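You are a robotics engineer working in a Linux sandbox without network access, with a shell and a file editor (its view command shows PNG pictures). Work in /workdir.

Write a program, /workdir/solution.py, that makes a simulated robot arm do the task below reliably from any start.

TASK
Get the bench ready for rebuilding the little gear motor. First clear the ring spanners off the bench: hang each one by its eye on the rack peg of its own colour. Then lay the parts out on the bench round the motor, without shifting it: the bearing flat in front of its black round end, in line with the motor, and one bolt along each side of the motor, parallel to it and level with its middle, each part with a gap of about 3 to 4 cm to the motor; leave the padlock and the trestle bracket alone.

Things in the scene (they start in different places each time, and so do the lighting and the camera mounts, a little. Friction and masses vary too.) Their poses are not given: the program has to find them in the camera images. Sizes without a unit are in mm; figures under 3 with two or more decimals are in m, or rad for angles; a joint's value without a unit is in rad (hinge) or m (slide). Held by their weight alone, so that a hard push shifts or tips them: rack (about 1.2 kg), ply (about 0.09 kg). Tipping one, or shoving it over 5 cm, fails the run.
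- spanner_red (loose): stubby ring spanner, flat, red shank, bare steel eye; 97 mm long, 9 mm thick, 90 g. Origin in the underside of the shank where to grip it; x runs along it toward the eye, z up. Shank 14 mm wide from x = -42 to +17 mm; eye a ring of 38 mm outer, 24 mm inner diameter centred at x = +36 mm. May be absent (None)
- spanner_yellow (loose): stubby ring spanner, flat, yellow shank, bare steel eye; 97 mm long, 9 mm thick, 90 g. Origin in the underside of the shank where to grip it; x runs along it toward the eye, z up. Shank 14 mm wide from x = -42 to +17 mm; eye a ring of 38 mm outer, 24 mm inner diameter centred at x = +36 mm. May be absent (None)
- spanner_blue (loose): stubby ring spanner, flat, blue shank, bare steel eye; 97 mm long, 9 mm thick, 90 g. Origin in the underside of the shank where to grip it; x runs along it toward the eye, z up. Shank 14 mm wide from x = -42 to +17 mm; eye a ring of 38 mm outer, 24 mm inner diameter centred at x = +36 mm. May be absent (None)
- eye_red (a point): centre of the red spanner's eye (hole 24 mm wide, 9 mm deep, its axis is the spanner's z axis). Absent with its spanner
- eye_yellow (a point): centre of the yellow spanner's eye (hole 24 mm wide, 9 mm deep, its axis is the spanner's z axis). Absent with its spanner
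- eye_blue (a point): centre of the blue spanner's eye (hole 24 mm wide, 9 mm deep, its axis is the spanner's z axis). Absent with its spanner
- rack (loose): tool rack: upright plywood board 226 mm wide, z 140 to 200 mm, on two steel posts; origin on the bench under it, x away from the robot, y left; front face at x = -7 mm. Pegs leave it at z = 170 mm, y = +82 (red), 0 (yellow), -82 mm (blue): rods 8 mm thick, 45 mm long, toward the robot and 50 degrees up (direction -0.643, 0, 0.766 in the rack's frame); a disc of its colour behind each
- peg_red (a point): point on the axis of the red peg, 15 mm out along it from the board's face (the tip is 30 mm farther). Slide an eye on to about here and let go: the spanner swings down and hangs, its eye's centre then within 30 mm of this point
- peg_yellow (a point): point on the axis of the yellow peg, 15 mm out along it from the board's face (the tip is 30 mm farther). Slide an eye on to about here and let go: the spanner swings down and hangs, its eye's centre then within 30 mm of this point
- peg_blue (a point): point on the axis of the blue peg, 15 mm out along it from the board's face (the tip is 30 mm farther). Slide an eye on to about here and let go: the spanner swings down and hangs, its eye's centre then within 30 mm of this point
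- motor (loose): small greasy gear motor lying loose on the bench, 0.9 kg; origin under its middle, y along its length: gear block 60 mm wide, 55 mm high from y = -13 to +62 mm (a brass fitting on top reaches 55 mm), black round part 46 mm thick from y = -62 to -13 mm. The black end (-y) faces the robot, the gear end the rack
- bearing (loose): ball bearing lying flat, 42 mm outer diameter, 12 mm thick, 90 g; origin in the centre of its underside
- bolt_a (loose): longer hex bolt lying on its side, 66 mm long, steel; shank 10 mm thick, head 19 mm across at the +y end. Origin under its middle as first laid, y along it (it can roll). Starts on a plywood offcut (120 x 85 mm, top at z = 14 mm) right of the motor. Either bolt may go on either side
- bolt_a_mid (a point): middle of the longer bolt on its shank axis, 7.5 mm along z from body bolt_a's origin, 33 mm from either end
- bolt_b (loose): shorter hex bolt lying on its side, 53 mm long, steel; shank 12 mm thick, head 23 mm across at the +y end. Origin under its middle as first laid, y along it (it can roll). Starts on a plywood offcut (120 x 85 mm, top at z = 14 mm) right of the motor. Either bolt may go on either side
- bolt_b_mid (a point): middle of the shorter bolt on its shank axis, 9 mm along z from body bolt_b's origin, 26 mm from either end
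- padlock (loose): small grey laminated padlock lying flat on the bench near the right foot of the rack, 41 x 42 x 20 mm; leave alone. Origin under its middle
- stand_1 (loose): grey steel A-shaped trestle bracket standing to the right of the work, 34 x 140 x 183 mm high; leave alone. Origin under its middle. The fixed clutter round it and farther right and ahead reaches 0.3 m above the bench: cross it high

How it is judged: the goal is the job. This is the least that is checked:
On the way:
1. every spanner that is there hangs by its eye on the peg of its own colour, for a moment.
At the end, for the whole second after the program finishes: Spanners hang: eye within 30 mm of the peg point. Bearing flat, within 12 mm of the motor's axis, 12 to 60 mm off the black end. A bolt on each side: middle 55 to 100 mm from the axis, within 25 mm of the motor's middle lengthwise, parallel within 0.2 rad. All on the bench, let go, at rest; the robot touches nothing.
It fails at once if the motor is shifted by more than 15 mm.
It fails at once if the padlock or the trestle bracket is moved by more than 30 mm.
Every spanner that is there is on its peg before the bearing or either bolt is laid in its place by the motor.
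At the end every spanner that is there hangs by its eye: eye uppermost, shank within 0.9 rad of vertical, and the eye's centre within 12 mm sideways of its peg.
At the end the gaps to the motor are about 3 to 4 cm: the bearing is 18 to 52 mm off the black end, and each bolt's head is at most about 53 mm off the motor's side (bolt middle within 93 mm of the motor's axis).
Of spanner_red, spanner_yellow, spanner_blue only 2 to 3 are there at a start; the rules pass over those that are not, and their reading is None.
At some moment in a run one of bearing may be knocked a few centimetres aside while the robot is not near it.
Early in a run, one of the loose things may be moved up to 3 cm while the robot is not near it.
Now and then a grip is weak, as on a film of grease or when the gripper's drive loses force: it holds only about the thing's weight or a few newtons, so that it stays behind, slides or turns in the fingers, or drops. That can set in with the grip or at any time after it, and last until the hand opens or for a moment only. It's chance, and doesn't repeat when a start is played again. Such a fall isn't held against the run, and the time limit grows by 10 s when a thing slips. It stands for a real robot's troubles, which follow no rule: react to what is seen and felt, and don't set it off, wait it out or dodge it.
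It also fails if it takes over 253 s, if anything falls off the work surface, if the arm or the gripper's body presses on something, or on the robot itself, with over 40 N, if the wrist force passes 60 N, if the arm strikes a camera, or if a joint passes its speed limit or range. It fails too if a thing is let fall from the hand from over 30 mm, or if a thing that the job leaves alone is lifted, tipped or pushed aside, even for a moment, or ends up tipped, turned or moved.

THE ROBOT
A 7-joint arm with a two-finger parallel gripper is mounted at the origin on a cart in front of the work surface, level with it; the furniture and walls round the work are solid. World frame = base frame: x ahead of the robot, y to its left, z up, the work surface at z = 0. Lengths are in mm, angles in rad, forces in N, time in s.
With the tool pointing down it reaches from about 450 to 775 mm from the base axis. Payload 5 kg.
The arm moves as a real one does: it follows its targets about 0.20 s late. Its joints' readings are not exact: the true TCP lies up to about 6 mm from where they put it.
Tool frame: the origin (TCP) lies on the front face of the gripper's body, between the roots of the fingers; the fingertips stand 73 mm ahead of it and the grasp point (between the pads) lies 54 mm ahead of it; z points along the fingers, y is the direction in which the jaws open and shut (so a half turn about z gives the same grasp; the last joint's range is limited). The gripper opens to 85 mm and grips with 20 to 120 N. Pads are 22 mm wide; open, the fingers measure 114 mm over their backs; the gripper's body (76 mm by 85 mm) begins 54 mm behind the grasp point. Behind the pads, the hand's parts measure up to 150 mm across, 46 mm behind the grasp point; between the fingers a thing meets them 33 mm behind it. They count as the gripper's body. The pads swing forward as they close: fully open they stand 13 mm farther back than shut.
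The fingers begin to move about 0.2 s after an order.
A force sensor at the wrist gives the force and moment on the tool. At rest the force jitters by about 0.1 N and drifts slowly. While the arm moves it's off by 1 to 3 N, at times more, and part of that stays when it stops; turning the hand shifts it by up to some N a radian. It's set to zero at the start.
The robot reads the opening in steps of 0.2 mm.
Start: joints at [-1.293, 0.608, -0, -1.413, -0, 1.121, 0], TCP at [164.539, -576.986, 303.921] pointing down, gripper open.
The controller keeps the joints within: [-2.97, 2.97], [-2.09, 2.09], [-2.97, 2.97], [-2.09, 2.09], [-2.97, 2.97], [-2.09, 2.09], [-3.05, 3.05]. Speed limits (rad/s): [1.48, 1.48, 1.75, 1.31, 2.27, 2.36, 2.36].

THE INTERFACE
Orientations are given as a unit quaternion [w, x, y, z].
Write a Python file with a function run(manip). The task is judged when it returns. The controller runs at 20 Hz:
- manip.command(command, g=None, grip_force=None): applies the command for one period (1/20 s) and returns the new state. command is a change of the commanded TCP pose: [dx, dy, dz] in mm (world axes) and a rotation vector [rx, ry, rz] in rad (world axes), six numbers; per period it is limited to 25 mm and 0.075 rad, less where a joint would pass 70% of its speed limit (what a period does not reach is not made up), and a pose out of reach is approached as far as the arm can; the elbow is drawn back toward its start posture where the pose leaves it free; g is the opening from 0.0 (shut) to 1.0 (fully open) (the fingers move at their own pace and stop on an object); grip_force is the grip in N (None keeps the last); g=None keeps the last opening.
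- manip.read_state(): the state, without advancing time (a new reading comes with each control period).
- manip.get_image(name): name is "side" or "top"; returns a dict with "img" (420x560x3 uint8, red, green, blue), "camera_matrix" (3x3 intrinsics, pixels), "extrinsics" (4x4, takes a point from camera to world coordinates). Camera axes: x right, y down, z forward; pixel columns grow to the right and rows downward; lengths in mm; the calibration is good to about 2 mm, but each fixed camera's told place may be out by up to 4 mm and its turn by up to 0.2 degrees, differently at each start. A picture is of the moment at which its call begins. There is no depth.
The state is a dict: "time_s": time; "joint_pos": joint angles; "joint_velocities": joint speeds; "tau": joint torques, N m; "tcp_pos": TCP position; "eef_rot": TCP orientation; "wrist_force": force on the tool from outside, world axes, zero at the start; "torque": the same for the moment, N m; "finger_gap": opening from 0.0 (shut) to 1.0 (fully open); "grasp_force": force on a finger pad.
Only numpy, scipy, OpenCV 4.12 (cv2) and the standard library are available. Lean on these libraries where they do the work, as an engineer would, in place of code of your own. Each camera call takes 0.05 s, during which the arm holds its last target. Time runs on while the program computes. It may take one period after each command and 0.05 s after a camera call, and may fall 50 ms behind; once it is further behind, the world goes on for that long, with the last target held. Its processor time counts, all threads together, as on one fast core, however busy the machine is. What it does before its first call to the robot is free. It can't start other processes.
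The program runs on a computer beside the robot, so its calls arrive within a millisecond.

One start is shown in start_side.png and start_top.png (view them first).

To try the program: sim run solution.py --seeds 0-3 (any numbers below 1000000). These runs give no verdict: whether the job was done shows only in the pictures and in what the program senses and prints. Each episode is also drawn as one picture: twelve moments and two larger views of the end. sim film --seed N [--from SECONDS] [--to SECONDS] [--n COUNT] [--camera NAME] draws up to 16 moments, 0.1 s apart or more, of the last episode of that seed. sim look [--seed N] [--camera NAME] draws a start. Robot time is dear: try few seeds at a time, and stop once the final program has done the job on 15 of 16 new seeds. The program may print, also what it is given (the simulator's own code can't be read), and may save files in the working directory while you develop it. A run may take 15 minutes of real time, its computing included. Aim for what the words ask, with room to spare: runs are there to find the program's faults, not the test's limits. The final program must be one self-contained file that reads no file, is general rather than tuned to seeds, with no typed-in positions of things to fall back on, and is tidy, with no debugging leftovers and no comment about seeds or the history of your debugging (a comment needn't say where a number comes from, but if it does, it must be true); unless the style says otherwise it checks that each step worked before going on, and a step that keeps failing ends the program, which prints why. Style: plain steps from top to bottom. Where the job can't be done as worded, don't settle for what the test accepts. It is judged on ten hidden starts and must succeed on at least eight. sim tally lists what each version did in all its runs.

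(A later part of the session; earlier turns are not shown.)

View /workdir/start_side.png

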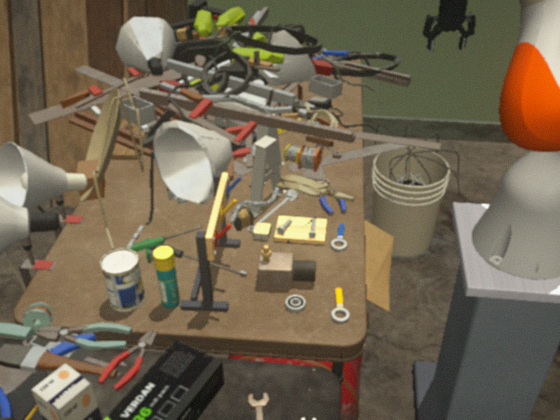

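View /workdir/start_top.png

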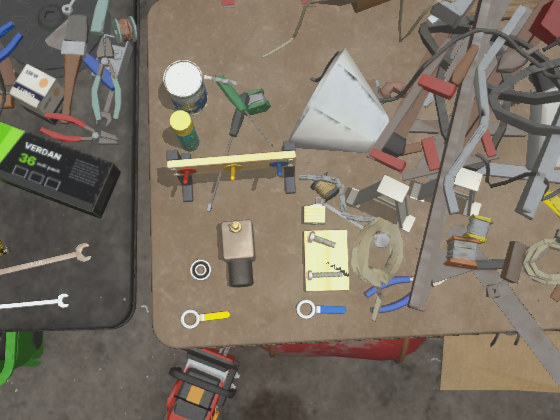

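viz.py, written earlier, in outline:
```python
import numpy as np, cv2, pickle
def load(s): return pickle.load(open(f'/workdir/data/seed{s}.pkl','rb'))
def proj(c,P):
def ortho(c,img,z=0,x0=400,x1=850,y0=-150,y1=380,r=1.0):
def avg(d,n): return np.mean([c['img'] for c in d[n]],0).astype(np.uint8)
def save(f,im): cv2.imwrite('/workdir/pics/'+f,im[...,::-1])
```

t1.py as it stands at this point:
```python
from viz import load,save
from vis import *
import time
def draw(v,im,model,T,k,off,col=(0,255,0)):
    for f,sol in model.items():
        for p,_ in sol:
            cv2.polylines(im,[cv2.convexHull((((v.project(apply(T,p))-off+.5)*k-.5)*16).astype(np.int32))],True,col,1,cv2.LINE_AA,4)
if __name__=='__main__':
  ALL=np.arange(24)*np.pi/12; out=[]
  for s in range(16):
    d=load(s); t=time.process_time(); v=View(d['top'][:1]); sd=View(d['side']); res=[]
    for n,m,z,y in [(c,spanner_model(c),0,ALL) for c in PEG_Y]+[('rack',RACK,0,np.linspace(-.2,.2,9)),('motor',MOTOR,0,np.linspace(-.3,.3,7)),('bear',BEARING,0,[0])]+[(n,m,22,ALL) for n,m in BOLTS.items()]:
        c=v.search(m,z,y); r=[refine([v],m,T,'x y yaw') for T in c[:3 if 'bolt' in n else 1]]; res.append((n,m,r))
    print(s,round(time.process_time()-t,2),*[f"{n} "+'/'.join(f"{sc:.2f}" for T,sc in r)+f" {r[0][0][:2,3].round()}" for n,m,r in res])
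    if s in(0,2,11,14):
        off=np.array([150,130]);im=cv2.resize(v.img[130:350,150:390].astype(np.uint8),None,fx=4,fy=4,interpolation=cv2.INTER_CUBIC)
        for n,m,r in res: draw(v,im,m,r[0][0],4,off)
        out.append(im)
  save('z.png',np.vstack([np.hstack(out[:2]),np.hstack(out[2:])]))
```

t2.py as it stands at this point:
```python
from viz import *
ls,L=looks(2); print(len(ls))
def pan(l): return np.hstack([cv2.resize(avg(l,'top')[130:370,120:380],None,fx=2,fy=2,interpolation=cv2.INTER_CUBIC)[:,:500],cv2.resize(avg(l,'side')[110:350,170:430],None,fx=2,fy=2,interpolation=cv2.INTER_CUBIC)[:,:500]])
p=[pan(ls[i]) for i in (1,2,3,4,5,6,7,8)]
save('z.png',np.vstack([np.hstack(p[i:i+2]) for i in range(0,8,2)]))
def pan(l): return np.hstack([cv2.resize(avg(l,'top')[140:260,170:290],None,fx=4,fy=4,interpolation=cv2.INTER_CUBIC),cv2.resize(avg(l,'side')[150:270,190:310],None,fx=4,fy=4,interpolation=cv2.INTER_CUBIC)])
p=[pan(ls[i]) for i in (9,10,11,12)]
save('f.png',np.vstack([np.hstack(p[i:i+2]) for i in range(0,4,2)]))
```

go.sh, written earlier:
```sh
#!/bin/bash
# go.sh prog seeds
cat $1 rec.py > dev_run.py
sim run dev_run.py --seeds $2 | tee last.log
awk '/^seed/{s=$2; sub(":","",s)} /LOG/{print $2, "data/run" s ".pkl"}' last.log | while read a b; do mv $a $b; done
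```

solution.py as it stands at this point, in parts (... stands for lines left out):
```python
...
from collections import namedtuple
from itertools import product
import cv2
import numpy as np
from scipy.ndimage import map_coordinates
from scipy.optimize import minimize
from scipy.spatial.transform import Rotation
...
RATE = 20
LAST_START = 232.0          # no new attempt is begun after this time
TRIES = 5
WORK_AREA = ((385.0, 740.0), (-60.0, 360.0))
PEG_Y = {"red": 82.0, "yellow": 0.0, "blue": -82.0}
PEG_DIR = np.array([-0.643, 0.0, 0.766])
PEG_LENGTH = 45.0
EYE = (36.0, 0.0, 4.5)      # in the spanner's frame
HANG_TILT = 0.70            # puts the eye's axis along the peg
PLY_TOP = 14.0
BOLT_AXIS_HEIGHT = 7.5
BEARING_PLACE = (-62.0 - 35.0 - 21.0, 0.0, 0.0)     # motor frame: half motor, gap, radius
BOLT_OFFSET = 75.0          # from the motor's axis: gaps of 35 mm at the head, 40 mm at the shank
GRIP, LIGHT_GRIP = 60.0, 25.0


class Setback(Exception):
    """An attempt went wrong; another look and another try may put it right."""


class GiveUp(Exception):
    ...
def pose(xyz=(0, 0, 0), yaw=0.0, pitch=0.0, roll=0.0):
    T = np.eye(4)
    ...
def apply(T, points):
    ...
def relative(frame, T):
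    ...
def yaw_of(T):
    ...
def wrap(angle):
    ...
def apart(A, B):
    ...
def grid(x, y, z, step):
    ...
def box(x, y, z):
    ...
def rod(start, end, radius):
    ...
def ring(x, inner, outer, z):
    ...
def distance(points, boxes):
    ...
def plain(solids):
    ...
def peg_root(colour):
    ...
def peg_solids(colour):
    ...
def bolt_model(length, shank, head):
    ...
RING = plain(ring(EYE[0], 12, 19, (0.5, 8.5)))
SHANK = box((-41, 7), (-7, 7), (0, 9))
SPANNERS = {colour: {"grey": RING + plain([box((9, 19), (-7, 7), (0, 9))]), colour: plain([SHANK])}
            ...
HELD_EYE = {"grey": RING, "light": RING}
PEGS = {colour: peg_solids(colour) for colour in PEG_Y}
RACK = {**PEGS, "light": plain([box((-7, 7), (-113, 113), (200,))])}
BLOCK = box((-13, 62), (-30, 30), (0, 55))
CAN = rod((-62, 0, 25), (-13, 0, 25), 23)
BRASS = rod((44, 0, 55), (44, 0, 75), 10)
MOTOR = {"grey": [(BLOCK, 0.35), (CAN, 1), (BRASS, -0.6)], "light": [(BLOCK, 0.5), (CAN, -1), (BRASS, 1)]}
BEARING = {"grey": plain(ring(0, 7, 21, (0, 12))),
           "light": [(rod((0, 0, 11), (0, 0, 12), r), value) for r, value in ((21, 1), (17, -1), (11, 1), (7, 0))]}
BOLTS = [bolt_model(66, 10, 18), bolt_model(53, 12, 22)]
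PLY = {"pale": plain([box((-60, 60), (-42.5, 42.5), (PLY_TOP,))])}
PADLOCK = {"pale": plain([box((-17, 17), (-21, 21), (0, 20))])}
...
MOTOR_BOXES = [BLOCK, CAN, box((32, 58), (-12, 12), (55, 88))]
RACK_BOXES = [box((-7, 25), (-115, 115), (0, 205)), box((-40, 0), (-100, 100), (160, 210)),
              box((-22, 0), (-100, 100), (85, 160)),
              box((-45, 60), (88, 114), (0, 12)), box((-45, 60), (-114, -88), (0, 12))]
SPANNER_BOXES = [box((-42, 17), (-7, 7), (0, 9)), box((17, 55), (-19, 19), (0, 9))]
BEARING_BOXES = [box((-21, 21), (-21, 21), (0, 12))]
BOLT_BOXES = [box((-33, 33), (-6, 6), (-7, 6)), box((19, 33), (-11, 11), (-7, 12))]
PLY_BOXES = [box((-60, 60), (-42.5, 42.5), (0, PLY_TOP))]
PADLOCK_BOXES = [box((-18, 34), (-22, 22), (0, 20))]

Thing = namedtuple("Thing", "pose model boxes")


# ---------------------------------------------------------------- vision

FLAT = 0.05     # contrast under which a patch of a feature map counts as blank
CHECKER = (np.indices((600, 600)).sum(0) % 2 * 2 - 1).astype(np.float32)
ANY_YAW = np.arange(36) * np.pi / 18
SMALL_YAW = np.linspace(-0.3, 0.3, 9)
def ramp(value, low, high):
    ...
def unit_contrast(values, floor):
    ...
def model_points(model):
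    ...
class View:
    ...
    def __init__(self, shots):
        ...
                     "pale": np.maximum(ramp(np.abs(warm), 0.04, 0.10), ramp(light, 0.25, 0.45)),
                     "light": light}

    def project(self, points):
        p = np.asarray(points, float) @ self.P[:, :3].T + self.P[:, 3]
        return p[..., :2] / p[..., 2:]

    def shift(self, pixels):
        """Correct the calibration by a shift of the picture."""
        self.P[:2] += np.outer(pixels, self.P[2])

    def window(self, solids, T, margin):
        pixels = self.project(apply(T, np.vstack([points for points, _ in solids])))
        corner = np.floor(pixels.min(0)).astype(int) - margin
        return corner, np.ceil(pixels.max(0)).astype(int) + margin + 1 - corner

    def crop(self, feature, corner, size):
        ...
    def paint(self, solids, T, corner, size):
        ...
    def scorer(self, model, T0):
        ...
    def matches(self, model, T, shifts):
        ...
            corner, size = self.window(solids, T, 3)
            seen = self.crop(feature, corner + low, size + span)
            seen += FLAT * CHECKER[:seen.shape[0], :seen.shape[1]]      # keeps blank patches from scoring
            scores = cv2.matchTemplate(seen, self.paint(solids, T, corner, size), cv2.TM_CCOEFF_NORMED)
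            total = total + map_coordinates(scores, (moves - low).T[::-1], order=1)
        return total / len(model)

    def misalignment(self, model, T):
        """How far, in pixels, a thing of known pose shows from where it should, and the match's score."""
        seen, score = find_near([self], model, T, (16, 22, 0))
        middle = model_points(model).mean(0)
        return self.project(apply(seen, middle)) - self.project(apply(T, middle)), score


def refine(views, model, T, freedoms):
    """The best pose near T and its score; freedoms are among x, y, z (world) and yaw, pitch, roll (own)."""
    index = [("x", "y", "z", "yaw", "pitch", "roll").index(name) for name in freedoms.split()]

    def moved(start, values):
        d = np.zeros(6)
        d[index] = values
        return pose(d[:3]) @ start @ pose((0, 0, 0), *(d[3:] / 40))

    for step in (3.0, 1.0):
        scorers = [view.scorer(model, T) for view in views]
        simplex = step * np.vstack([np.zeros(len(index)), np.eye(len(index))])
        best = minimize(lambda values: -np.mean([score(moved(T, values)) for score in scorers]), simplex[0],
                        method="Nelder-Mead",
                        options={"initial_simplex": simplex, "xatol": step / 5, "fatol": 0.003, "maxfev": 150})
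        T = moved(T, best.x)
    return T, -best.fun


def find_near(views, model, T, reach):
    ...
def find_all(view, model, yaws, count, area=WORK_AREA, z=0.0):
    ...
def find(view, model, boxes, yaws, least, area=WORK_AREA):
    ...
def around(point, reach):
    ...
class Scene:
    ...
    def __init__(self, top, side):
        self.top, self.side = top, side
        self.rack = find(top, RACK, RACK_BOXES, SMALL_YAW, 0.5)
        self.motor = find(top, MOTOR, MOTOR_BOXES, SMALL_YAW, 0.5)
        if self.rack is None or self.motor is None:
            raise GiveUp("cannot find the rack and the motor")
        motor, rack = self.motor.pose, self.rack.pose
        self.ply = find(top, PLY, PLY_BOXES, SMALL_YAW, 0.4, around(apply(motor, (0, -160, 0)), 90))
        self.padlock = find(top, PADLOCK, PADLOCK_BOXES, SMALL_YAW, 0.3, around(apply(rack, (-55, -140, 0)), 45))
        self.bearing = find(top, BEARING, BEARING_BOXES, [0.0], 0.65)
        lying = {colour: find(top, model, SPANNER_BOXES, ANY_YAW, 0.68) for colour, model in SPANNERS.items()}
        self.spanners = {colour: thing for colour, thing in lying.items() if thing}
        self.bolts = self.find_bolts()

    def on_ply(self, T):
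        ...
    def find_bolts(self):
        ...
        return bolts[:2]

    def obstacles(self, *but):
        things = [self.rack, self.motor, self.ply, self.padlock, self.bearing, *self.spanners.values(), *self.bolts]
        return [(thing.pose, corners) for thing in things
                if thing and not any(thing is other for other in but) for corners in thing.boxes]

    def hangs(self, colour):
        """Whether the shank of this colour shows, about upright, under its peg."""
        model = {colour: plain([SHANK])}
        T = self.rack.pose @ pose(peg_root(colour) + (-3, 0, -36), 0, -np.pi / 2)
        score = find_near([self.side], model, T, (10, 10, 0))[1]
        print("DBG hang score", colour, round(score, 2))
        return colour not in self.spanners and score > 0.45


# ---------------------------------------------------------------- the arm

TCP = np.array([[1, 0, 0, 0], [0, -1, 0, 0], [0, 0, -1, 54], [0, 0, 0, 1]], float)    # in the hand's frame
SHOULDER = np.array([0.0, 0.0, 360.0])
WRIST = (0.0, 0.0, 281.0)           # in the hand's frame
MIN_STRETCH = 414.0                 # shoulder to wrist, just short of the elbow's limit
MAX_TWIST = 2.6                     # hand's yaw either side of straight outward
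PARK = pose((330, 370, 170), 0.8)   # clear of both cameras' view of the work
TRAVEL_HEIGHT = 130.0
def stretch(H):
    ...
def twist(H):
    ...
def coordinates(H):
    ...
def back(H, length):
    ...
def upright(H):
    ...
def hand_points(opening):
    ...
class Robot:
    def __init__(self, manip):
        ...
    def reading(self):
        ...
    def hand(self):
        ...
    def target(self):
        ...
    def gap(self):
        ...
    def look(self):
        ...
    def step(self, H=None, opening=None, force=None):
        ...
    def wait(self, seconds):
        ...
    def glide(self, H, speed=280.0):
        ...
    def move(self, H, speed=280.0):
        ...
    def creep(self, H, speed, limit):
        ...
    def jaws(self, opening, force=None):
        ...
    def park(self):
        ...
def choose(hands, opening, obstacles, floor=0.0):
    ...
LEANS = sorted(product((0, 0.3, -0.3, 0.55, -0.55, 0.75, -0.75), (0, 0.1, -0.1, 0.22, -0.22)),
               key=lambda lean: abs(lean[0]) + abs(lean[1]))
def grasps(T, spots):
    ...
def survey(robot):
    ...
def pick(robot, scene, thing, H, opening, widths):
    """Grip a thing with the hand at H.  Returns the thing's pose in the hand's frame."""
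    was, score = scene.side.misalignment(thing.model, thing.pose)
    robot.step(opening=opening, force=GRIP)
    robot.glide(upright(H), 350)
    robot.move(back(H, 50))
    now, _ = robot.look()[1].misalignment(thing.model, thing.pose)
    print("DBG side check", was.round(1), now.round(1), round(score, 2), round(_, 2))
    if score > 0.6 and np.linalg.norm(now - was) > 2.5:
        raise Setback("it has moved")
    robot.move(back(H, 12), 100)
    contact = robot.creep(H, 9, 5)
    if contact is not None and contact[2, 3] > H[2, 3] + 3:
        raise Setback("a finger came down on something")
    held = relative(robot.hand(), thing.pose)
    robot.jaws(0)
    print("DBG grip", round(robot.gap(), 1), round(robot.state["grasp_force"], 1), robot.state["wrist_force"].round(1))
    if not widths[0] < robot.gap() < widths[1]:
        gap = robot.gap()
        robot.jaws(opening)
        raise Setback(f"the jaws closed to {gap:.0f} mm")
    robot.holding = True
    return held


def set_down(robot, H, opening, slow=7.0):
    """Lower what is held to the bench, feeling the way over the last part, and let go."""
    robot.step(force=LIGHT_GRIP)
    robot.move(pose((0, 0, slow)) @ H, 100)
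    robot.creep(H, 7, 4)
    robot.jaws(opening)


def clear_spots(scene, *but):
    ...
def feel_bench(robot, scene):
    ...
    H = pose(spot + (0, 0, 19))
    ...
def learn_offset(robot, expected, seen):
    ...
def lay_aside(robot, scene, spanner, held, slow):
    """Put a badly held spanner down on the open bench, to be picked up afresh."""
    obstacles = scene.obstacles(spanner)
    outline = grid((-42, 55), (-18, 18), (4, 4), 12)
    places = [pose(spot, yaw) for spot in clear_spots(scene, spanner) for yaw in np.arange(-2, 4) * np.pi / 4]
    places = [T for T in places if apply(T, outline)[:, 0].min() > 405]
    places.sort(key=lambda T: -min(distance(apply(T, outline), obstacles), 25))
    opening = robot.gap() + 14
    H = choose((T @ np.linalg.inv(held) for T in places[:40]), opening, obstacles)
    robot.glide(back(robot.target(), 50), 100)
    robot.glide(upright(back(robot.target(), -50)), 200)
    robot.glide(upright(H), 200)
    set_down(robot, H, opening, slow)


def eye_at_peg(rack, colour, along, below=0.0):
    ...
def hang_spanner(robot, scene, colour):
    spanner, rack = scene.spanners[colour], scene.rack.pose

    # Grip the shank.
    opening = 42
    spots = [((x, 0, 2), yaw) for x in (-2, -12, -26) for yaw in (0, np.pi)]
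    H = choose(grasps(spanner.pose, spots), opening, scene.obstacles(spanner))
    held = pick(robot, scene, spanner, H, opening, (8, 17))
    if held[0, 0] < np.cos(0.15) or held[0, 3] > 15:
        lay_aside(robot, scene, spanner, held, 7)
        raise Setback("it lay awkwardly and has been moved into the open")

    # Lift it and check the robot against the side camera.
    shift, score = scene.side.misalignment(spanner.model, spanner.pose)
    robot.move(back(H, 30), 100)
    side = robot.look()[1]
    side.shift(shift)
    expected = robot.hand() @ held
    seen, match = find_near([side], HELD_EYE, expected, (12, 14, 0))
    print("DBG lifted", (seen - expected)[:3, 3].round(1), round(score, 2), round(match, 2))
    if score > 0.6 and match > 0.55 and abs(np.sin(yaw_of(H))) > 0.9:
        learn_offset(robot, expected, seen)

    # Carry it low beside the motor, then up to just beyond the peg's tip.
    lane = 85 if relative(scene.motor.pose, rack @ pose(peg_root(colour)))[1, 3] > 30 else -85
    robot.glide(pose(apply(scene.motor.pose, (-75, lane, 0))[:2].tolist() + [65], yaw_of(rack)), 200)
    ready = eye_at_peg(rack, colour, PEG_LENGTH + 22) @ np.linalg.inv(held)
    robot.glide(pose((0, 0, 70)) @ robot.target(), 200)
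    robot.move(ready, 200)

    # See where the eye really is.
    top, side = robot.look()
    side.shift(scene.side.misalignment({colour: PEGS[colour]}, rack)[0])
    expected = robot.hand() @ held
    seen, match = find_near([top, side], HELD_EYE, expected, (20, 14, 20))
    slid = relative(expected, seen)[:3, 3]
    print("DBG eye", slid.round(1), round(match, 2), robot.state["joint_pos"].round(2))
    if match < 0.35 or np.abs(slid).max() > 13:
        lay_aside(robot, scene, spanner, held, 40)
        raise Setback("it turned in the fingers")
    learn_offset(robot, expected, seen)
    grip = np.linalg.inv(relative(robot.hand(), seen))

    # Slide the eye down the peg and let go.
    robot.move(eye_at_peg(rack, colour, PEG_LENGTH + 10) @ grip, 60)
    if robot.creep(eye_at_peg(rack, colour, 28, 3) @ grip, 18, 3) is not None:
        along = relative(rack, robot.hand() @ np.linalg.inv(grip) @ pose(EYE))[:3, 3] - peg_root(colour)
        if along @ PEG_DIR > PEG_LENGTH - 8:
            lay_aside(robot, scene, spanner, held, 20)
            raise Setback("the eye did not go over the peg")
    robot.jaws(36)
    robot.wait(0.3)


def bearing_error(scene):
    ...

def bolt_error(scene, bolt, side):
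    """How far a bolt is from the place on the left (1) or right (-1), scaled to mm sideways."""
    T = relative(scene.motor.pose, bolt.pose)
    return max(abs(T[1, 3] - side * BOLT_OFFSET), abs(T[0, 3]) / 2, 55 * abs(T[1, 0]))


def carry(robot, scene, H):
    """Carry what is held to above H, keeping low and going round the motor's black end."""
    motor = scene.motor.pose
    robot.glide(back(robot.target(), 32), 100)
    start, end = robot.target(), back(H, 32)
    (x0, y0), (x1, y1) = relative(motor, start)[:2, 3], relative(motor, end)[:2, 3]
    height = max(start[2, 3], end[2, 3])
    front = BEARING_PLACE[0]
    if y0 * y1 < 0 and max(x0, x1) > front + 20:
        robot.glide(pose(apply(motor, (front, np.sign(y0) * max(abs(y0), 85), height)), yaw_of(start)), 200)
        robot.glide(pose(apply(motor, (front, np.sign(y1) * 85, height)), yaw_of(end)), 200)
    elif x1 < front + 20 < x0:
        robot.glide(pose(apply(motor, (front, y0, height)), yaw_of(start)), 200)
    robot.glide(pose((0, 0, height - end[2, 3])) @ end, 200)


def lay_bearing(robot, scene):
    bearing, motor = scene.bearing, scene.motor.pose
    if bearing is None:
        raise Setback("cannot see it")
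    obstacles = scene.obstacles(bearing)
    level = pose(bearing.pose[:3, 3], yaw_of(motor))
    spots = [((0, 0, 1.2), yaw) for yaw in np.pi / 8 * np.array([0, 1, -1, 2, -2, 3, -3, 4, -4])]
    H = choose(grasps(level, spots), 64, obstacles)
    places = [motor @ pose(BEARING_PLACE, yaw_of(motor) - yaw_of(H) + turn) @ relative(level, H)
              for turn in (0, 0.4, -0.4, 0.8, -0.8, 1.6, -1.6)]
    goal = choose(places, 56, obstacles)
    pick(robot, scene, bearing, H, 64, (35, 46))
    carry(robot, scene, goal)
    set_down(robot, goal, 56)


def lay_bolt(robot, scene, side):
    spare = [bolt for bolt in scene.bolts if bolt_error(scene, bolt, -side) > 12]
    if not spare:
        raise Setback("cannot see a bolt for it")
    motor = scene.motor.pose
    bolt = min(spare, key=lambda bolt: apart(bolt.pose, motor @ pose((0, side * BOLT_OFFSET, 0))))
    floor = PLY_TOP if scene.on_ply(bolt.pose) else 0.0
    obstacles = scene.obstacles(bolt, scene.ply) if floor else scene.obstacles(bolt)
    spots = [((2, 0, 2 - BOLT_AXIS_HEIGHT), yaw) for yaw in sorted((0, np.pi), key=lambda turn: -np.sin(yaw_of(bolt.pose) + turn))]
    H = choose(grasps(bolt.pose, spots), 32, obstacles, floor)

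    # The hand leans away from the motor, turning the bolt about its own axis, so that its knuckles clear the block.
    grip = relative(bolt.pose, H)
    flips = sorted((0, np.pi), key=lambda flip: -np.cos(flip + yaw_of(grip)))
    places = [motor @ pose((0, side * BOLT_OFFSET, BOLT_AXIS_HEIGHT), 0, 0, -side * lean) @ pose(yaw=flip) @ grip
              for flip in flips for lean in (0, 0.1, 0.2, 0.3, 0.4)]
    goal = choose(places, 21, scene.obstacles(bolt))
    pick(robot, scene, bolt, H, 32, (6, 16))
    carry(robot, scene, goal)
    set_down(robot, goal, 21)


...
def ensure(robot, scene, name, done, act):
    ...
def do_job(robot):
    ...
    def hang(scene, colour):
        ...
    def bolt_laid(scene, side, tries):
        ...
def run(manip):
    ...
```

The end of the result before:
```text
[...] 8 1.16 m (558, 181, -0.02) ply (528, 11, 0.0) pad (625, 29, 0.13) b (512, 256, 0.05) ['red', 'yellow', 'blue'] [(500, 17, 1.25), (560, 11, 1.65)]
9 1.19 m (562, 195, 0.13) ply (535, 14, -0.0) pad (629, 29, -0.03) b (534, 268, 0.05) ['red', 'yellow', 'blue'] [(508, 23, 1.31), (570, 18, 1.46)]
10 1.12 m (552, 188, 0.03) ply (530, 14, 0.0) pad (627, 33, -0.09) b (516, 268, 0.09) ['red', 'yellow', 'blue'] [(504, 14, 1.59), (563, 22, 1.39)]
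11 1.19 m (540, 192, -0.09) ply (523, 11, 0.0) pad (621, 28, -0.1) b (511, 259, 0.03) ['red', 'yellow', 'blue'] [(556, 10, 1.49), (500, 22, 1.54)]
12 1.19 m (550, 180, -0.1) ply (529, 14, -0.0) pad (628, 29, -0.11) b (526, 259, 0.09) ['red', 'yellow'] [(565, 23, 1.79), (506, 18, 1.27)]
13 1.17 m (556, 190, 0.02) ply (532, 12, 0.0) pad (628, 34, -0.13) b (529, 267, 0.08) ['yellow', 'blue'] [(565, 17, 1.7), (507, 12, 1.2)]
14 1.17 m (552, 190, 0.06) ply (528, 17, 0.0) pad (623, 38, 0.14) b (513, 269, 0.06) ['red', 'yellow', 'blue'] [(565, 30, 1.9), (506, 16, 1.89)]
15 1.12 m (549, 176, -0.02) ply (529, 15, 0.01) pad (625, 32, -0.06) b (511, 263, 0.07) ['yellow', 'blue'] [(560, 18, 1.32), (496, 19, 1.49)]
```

```bash
cd /workdir; time ./go.sh solution.py 2-2; sim tally
```

```text
seed 2: ran (59.68 s, 6.58 s of it while the program computed)
  peaks (forces smoothed over 0.04 s; joint_speed as a share of its limit): {'wrist_N': 12.83, 'joint_speed': 0.67}
  printed:
    DBG contact [-2.  -0.7  9.7] short [ 0.   0.  11.6]
    DBG touch [520. 114.   0.] [ 0.          0.         -2.64915634]
    DBG hang score blue 0.0
    DBG choose 0 14.9
    DBG side check [-1.1  2.5] [-1.   2.4] 0.87 0.87
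    DBG grip 11.8 58.6 [-2.7 -1.1 11.1]
    DBG lifted [ 1.5 -0.4  0. ] 0.87 0.74
    DBG offset [ 1.6 -0.2 -2.6]
    DBG eye [-1.7  2.2 -1. ] 0.5 [ 0.69  0.47 -0.52 -2.07 -0.   -0.    0.36]
    DBG offset [ 1.7  2.  -2.6]
     33.2 s  blue spanner: let go
    DBG hang score blue 0.58
    DBG hang score red 0.57
    DBG choose 0 30.5
    DBG side check [-1.3  2.6] [-1.3  2.6] 0.91 0.91
    DBG grip 11.8 58.6 [-3.2 -0.  12.7]
    DBG lifted [ 0.2 -0.8  0. ] 0.91 0.77
    DBG offset [ 2.   1.9 -2.6]
    DBG miss [-0.2  1.2  0.5] [ 1.09  0.65 -0.69 -1.84 -0.14  0.2   0.83]
    DBG eye [ 0.3  1.4 -1. ] 0.6 [ 1.1   0.65 -0.69 -1.85 -0.16  0.2   0.85]
    DBG offset [ 2.1  3.3 -2.6]
     54.1 s  red spanner: let go
    Stopped: cannot find the rack and the motor
    LOG /workdir/data/r230165805_1304.pkl
seed 2 drawn, picture: /workdir/pics/film_19_2.png
1 run
version 1, probe.py: 1 runs, on seeds 0; peak wrist force 0 N, highest fall 0 mm, largest shift of a thing to be left alone 0 mm
version 2, probe.py: 16 runs, on seeds 0-15; peak wrist force 0 N, highest fall 0 mm, largest shift of a thing to be left alone 0 mm
version 3, dev_run.py: 1 runs, on seeds 2; peak wrist force 50 N, highest fall 1 mm, largest shift of a thing to be left alone 38 mm
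version 4, dev_run.py: 1 runs, on seeds 2; peak wrist force 13 N, highest fall 3 mm, largest shift of a thing to be left alone 169 mm
The program as it stands hasn't run.

real	1m7.904s
user	0m0.040s
sys	0m0.000s
```

```bash
cd /workdir; sim film --seed 2 --from 51 --to 59.5 --n 16 --camera side
```

View /workdir/pics/film_19_2.png

```text
picture: /workdir/pics/part_0_2.png
```

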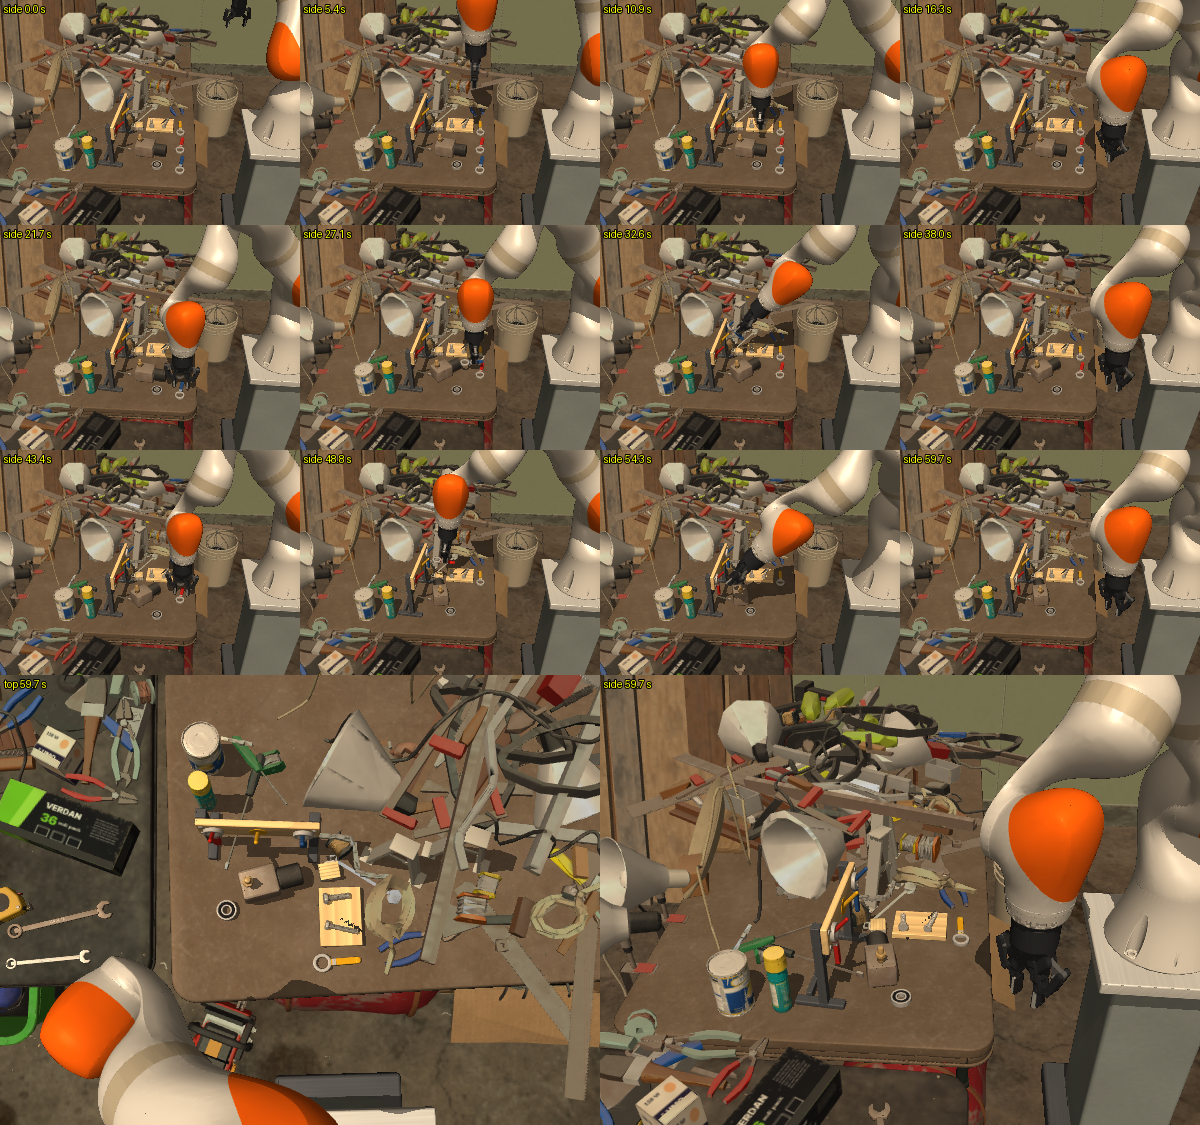

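```bash
cd /workdir; cat > t2.py <<'E'
from viz import *
from solution import *
from t1 import draw
ls,L=looks(2); print(len(ls))
l=ls[-1]; top,side=View(l['top']),View(l['side'])
rack=find(top,RACK,RACK_BOXES,SMALL_YAW,.3).pose
print(rack[:2,3],yaw_of(rack),find(View(ls[0]['top']),RACK,RACK_BOXES,SMALL_YAW,.3).pose[:2,3])
side.shift(View(ls[0]['side']).misalignment(PEGS,rack)[0])
a=cv2.resize(avg(l,'top')[140:220,170:310],None,fx=7,fy=7,interpolation=cv2.INTER_CUBIC);b=cv2.resize(avg(l,'side')[170:290,180:280],None,fx=7,fy=7,interpolation=cv2.INTER_CUBIC)
b2=b.copy();a2=a.copy()
for c in PEG_Y:
    T=rack @ pose(peg_root(c) + (-1, 0, -36), 0, -np.pi / 2)
    draw(top,a2,{c:plain([SHANK])},T,7,np.array([170,140]));draw(side,b2,{c:plain([SHANK])},T,7,np.array([180,170]))
save('z.png',np.hstack([np.vstack([a,a2])[:840],b,b2]))
E
python3 t2.py
```

View /workdir/pics/z.png

```text
11
[678.63288677 166.38114722] -0.06638179665934224 [679.04380345 166.60557807]
```

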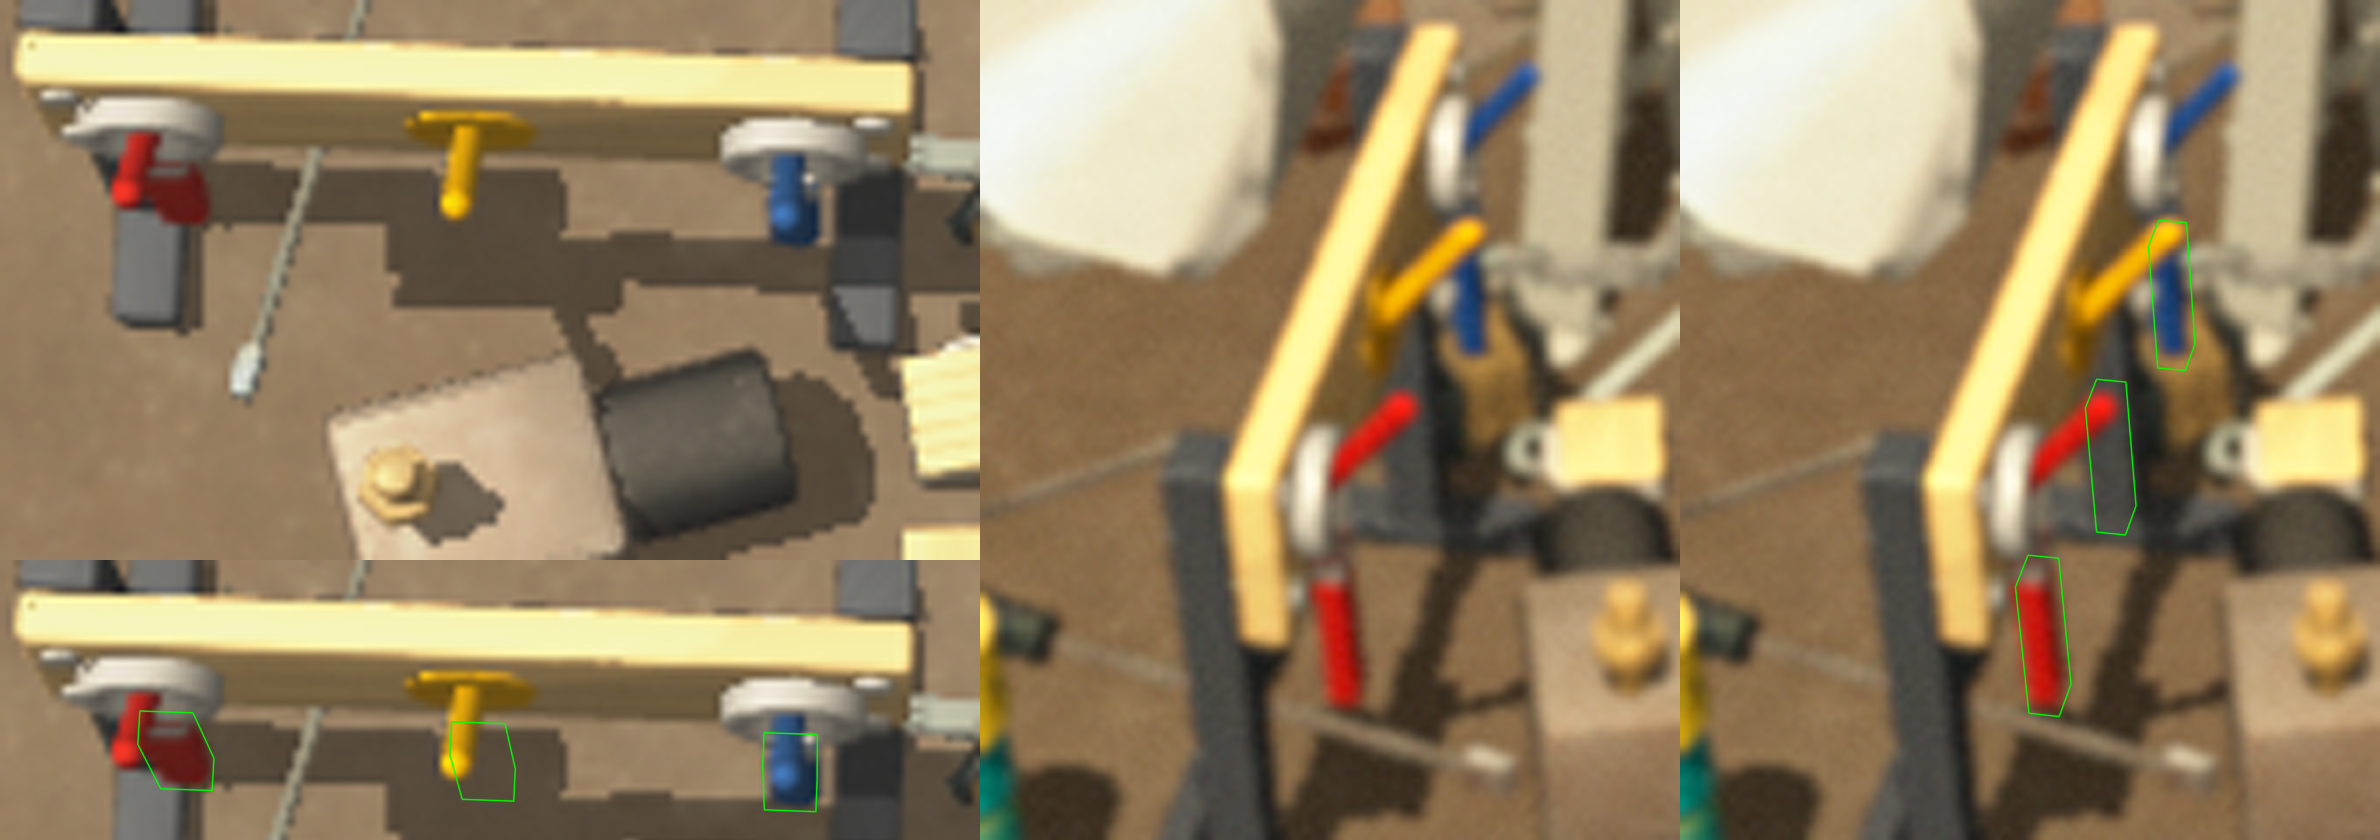

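```bash
cd /workdir; python3 - <<'E'
s=open('solution.py').read()
def rep(a,b):
    global s
    assert s.count(a)==1,(s.count(a),a); s=s.replace(a,b)
def between(a,b,new):
    global s
    i=s.index(a); j=s.index(b,i); s=s[:i]+new+s[j:]
between('    def hangs(','# ---------------------------------------------------------------- the arm','''    def hangs(self, colour):
        """Whether the spanner is off the bench and its shank shows straight below its peg."""
        below = plain([peg_root(colour) + box((-22, 6), (-12, 12), (-80, -42))])
        corner, size = self.side.window(below, self.rack.pose, 1)
        area = np.sum(self.side.paint(below, self.rack.pose, corner, size) * self.side.crop(colour, corner, size))
        print("DBG hang score", colour, round(area, 2))
        return colour not in self.spanners and area > 12


''')
rep('''        motor, rack = self.motor.pose, self.rack.pose
''','''        motor, rack = self.motor.pose, self.rack.pose
        side.shift(side.misalignment(PEGS, rack)[0])
''')
rep('''    shift, score = scene.side.misalignment(spanner.model, spanner.pose)
    robot.move(back(H, 30), 100)
    side = robot.look()[1]
    side.shift(shift)
''','''    robot.move(back(H, 30), 100)
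    side = robot.look()[1]
    score = side.align(scene.side, spanner.model, spanner.pose)
''')
rep('''    side.shift(scene.side.misalignment({colour: PEGS[colour]}, rack)[0])
''','''    side.align(scene.side, {colour: PEGS[colour]}, rack)
''')
rep('side.shift(side.misalignment(PEGS, rack)[0])','side.align(side, PEGS, rack)')
between('    def shift(self','    def window','')
between('    def misalignment','def refine','''    def align(self, earlier, model, T):
        """Correct this camera's calibration by a thing of known pose in an earlier picture.  Returns its score."""
        seen, score = find_near([earlier], model, T, (16, 22, 0))
        middle = model_points(model).mean(0)
        shift = earlier.project(apply(seen, middle)) - self.project(apply(T, middle))
        self.P[:2] += np.outer(shift, self.P[2])
        return score


''')
between('    was, score = scene.side','    robot.move(back(H, 12)','''    robot.step(opening=opening, force=GRIP)
    robot.glide(upright(H), 350)
    robot.move(back(H, 50))
    side = robot.look()[1]
    plainly_seen = side.align(scene.side, thing.model, thing.pose) > 0.6
    now, score = find_near([side], thing.model, thing.pose, (16, 22, 0))
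    print("DBG side check", plainly_seen, (now - thing.pose)[:2, 3].round(1), round(score, 2))
    if plainly_seen and apart(now, thing.pose) > 6:
        raise Setback("it has moved")
''')
between('def carry(','def lay_bearing','')
rep('def set_down(','''def carry(robot, scene, H, load):
    """Carry a load (points in the hand's frame) to H: low and round the motor if there is room, else high."""
    motor, start = scene.motor.pose, robot.target()
    obstacles = [(thing.pose, corners) for thing in (scene.motor, scene.rack, scene.padlock) if thing
                 for corners in thing.boxes]
    hand = hand_points(robot.gap())

    def corner(near):
        side = np.sign(relative(motor, near)[1, 3])
        return pose(apply(motor, (BEARING_PLACE[0], side * LANE, start[2, 3])), yaw_of(start))

    def room(route):
        stops = [coordinates(stop) for stop in (start, *route)]
        ways = [pose(at[:3], *at[3:]) for a, b in zip(stops, stops[1:]) for at in np.linspace(a, b, 16)]
        dangling = [apply(way, load) * (1, 1, 0) for way in ways]
        return distance(np.vstack(dangling + [apply(way, hand) for way in ways]), obstacles)

    low = ([H], [corner(H), H], [corner(start), H], [corner(start), corner(H), H])
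    route = next((route for route in low if room(route) > 12), [upright(start), upright(H), H])
    print("DBG route", [r[:3, 3].round().tolist() for r in route])
    for stop in route:
        robot.glide(stop, 200)


def set_down(''')
rep('''GRIP, LIGHT''','''LANE = 85.0                 # things are carried past the motor this far from its axis
GRIP, LIGHT''')
between('    lane = 85 if','    robot.move(ready','''    lane = LANE if relative(scene.motor.pose, rack @ pose(peg_root(colour)))[1, 3] > 30 else -LANE
    beside = pose(apply(scene.motor.pose, (-70, lane, TRAVEL_HEIGHT)), yaw_of(rack))
    carry(robot, scene, beside, apply(held, SPANNER_OUTLINE))
    ready = eye_at_peg(rack, colour, PEG_LENGTH + 22) @ np.linalg.inv(held)
''')
rep('''    outline = grid((-42, 55), (-18, 18), (4, 4), 12)
''','')
s=s.replace('apply(T, outline)','apply(T, SPANNER_OUTLINE)')
rep('''Thing = named''','''SPANNER_OUTLINE = grid((-42, 55), (-18, 18), (4, 4), 12)
BEARING_OUTLINE = rod((0, 0, 0), (0, 0, 12), 21)
BOLT_OUTLINE = grid((-33, 33), (-11, 11), (0, 0), 11)

Thing = named''')
rep('''    pick(robot, scene, bearing, H, 64, (35, 46))
    carry(robot, scene, goal)
''','''    held = pick(robot, scene, bearing, H, 64, (35, 46))
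    robot.glide(back(H, 25), 100)
    carry(robot, scene, back(goal, 25), apply(held, BEARING_OUTLINE))
''')
rep('''    pick(robot, scene, bolt, H, 32, (6, 16))
    carry(robot, scene, goal)
''','''    held = pick(robot, scene, bolt, H, 32, (6, 16))
    robot.glide(back(H, 30), 100)
    carry(robot, scene, pose((0, 0, 40)) @ goal, apply(held, BOLT_OUTLINE))
''')
open('solution.py','w').write(s)
E
time ./go.sh solution.py 2-2; sim tally | tail -2
```

```text
seed 2: ran (87.03 s, 17.28 s of it while the program computed)
  peaks (forces smoothed over 0.04 s; joint_speed as a share of its limit): {'wrist_N': 12.88, 'joint_speed': 0.62}
  printed:
    DBG contact [-2.2 -0.2  9.8] short [ 0.   0.  11.6]
    DBG touch [520. 114.   0.] [ 0.          0.         -2.64912821]
    DBG hang score blue 0.0
    DBG choose 0 15.1
    DBG side check True [ 0.1 -0. ] 0.87
    DBG grip 11.8 58.6 [-2.5 -1.1 11.1]
    DBG lifted [ 1.6 -0.3  0. ] 0.87 0.74
    DBG offset [ 1.6 -0.2 -2.6]
    DBG route [[434.0, 241.0, 130.0], [480.0, 113.0, 180.0], [480.0, 113.0, 130.0]]
    DBG eye [-1.5  2.2  0.4] 0.5 [ 0.69  0.47 -0.52 -2.07 -0.03 -0.    0.39]
    DBG offset [ 1.8  2.  -2.6]
     33.4 s  blue spanner: let go
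    DBG hang score blue 36.04
    DBG hang score red 0.0
    DBG choose 0 34.5
    DBG side check True [-0.1  0. ] 0.91
    DBG grip 11.8 58.6 [-2.5 -0.7 12.5]
     44.7 s  red spanner: it slipped out of the fingers
    DBG hang score red 0.0
    DBG choose 0 34.8
    DBG side check True [-0.1  0. ] 0.91
    DBG grip 11.8 58.6 [-2.7 -0.6 12.7]
    DBG lifted [ 0.4 -0.3  0. ] 0.91 0.77
    DBG offset [ 2.2  1.9 -2.6]
    DBG route [[448.0, 286.0, 51.0], [496.0, 282.0, 130.0]]
    DBG eye [-0.   1.6 -9.6] 0.63 [ 1.09  0.65 -0.69 -1.84 -0.17  0.2   0.87]
    DBG offset [ 2.3  3.4 -2.6]
     63.9 s  red spanner: let go
    DBG hang score red 98.16
    DBG hang score yellow 0.0
    DBG choose best 2.0
     67.7 s  yellow spanner: there is no room for the hand
    DBG hang score yellow 0.0
    DBG choose best 2.0
     70.9 s  yellow spanner: there is no room for the hand
    DBG hang score yellow 0.0
    DBG choose best 2.0
     74.1 s  yellow spanner: there is no room for the hand
    DBG hang score yellow 0.0
    DBG choose best 2.0
     77.4 s  yellow spanner: there is no room for the hand
    DBG hang score yellow 0.0
    DBG choose best 2.0
     80.7 s  yellow spanner: there is no room for the hand
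    DBG hang score yellow 0.0
    Stopped: yellow spanner: not done after 5 tries and 84 s (there is no room for the hand)
    LOG /workdir/data/r230327193_1403.pkl
seed 2 drawn, picture: /workdir/pics/film_20_2.png
1 run
version 5, dev_run.py: 1 runs, on seeds 2; peak wrist force 13 N, highest fall 3 mm, largest shift of a thing to be left alone 0 mm
The program as it stands hasn't run.

real	1m33.912s
user	0m0.028s
sys	0m0.009s
```

```bash
cd /workdir; cat > tr.py <<'E'
import sys,pickle,numpy as np
np.set_printoptions(suppress=True,linewidth=200)
L=pickle.load(open(f'data/run{sys.argv[1]}.pkl','rb')); a,b=float(sys.argv[2]),float(sys.argv[3]); k=int(sys.argv[4])
for c,g,s in [x for x in L['s'] if a<=x[2]['time_s']<=b][::k]: print(round(s['time_s'],2),s['tcp_pos'].round(1),round(s['finger_gap']*85,1),round(s['grasp_force'],1),s['wrist_force'].round(1),s['torque'].round(3))
E
python3 tr.py 2 43 45 2; echo; python3 tr.py 2 53 64 6; sim film --seed 2 --from 61.5 --to 65 --n 12 --camera side
```

```text
43.04 [433.1 126.1  83.8] 42.0 0.0 [-0.5  0.1  0.4] [-0.006 -0.013 -0.005]
43.14 [433.1 126.1  82.9] 42.0 0.0 [-0.2  0.   0.3] [ 0.002 -0.013  0.002]
43.24 [433.1 126.1  82. ] 42.0 0.0 [-0.3  0.3  0.1] [ 0.007 -0.009  0.002]
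43.34 [433.1 126.1  81.1] 42.0 0.0 [-0.5  0.6  0.1] [-0.007 -0.013 -0.001]
43.44 [433.1 126.1  80.2] 42.0 0.0 [-0.1  0.9 -0.2] [ 0.001 -0.015  0.005]
43.54 [433.1 126.1  79.4] 42.0 0.0 [-0.3  0.2  0.4] [-0.005 -0.011  0.002]
43.64 [433.1 126.1  78.5] 42.0 0.0 [-0.2  0.3  0.3] [-0.    -0.013 -0.001]
43.74 [433.1 126.1  78. ] 42.0 0.0 [-0.4  0.3  0. ] [-0.005 -0.01   0.008]
43.84 [433.1 126.1  77.8] 42.0 0.0 [-0.2  0.4  0.2] [-0.001 -0.014  0.001]
43.94 [433.1 126.1  77.7] 42.0 0.0 [-0.2  0.1  0. ] [-0.002 -0.008 -0.004]
44.04 [433.1 126.1  77.7] 28.8 0.0 [-0.6  0.2  0. ] [ 0.004 -0.013 -0.004]
44.14 [433.1 126.1  77.7] 13.8 2.0 [-2.8  0.6  2.3] [0.084 0.537 0.024]
44.24 [433.2 126.1  77.8] 11.8 58.6 [-2.6 -0.5 12.8] [-0.176  0.52   0.024]
44.34 [433.2 126.1  77.8] 11.8 58.6 [-2.5 -0.6 12.1] [-0.17   0.495  0.022]
44.44 [433.1 126.1  78.3] 13.2 19.3 [-0.3  0.2 -1. ] [-0.011 -0.011 -0.002]
44.54 [433.1 126.1  81.7] 13.6 5.0 [-1.1  0.2 -1.5] [ 0.011 -0.004  0.003]
44.64 [433.1 126.1  88.3] 5.7 0.0 [-0.9 -0.3 -1.3] [-0.005 -0.009  0.003]
44.74 [433.2 126.1  96.2] 0.0 0.0 [-0.4  1.2  0.5] [-0.    -0.008  0.003]
44.84 [433.2 126.1 102.8] 0.0 0.0 [-0.5 -0.  -0.7] [-0.006 -0.004 -0.004]
44.94 [433.2 126.1 110.4] 0.0 0.0 [-1.5 -0.8 -0.9] [-0.    -0.002 -0.002]

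53.02 [433.3 125.9  82.5] 42.0 0.0 [-0.1 -0.3 -0.2] [ 0.002 -0.01  -0.   ]
53.33 [433.3 125.9  79.8] 42.0 0.0 [-0.6 -0.   0.6] [-0.004 -0.013  0.003]
53.62 [433.3 125.8  77.9] 42.0 0.0 [-0.7  0.6 -0. ] [ 0.003 -0.012  0.005]
53.92 [433.3 125.8  77.7] 21.3 0.0 [-0.3  0.3  0. ] [-0.002 -0.014  0.005]
54.23 [433.2 125.8  77.9] 11.6 58.6 [-1.3 -0.2  1.6] [-0.086  0.205  0.021]
54.52 [433.3 125.9  92.2] 11.6 58.6 [-1.7  1.2 -1.4] [-0.01  -0.002  0.004]
54.83 [433.3 125.9 106.2] 11.6 58.6 [-0.4  0.7 -0.9] [-0.016 -0.005 -0.001]
55.33 [433.2 125.9 107.6] 11.6 58.6 [-0.5 -0.2 -0.8] [-0.029 -0.006  0.002]
55.62 [434.7 142.6 107.6] 11.6 58.6 [ 0.2 -1.6 -1.4] [-0.065 -0.006  0.004]
55.92 [439.1 192.1 107.6] 13.6 6.4 [-2.6  1.5 -0.4] [-0.002 -0.011  0.005]
56.23 [443.5 248.7 107.6] 10.2 58.6 [ 0.4  1.8 -1.2] [ 0.026 -0.014  0.001]
56.52 [445.5 279.9 107.7] 10.2 58.6 [ 0.2  0.9 -1.1] [ 0.03  -0.011  0.001]
56.83 [447.2 283.7 110.1] 10.2 58.6 [ 0.2  0.7 -1.3] [-0.004 -0.001  0.001]
57.12 [451.3 283.5 116.9] 10.2 58.6 [-0.3 -0.2 -1.3] [-0.015 -0.005  0.006]
57.42 [457.6 283.  127.2] 10.2 58.6 [ 0.4  0.1 -1.6] [-0.008  0.006  0.007]
57.73 [465.2 282.3 139.7] 10.2 58.6 [-1.2  0.9 -1.4] [-0.01   0.     0.007]
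58.02 [473.2 281.5 152.9] 10.2 58.6 [-0.1 -0.3 -0.7] [-0.006 -0.006 -0.004]
58.33 [480.8 280.9 165.6] 10.2 58.6 [-0.   0.5 -0.3] [0.    0.002 0.002]
58.62 [487.3 280.3 176.3] 10.2 58.6 [ 0.1  0.3 -0.6] [-0.005 -0.    -0.005]
58.92 [491.7 279.9 183.6] 10.2 58.6 [-0.8  0.6 -1.5] [ 0.006 -0.004 -0.003]
59.23 [493.9 279.5 187.1] 10.2 58.6 [-0.3 -0.2 -1.6] [ 0.008  0.021 -0.   ]
59.52 [504.  275.4 199.2] 10.2 58.6 [-1.2  0.8  0.2] [ 0.025  0.17  -0.001]
59.83 [524.2 267.2 220.9] 10.2 58.7 [-0.7 -1.3 -0.4] [ 0.045  0.428 -0.002]
60.12 [545.4 259.2 241.1] 10.2 58.7 [-1.   1.   0.6] [ 0.055  0.683 -0.009]
60.42 [556.5 255.9 251.9] 10.2 60.2 [0.2 0.4 0.2] [ 0.057  0.804 -0.005]
60.92 [558.1 255.4 253.6] 10.2 60.2 [-0.1  0.3 -0.9] [ 0.06   0.839 -0.011]
61.23 [559.2 254.1 252.1] 10.2 60.2 [-0.4  0.4 -0.9] [ 0.054  0.845 -0.006]
61.52 [560.  253.8 251.1] 10.2 60.2 [-0.1 -0.1 -0.7] [ 0.062  0.845 -0.003]
61.83 [562.5 253.6 247.3] 10.2 60.2 [-0.4  0.1 -0.7] [ 0.066  0.847 -0.012]
62.12 [565.4 253.4 243. ] 10.2 60.2 [-0.3 -0.1 -1.1] [ 0.063  0.851 -0.001]
62.42 [568.3 253.2 238.6] 10.2 60.2 [-0.2  0.  -0.7] [ 0.066  0.847 -0.006]
62.73 [571.2 253.  234.2] 10.2 60.2 [-0.   0.3 -1. ] [ 0.055  0.839 -0.007]
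63.02 [573.9 252.8 230.2] 10.2 60.2 [ 0.1  0.6 -1.2] [ 0.062  0.851 -0.007]
63.33 [574.5 252.7 229.3] 16.0 0.0 [-0.4  0.4  0. ] [ 0.048  0.706 -0.008]
63.62 [574.6 252.7 229.3] 35.9 0.0 [-0.1  0.3  0.4] [ 0.053  0.705 -0.005]
63.92 [574.6 252.7 229.3] 35.9 0.0 [-0.2  0.4  0.2] [0.053 0.714 0.001]
picture: /workdir/pics/part_1_2.png
```

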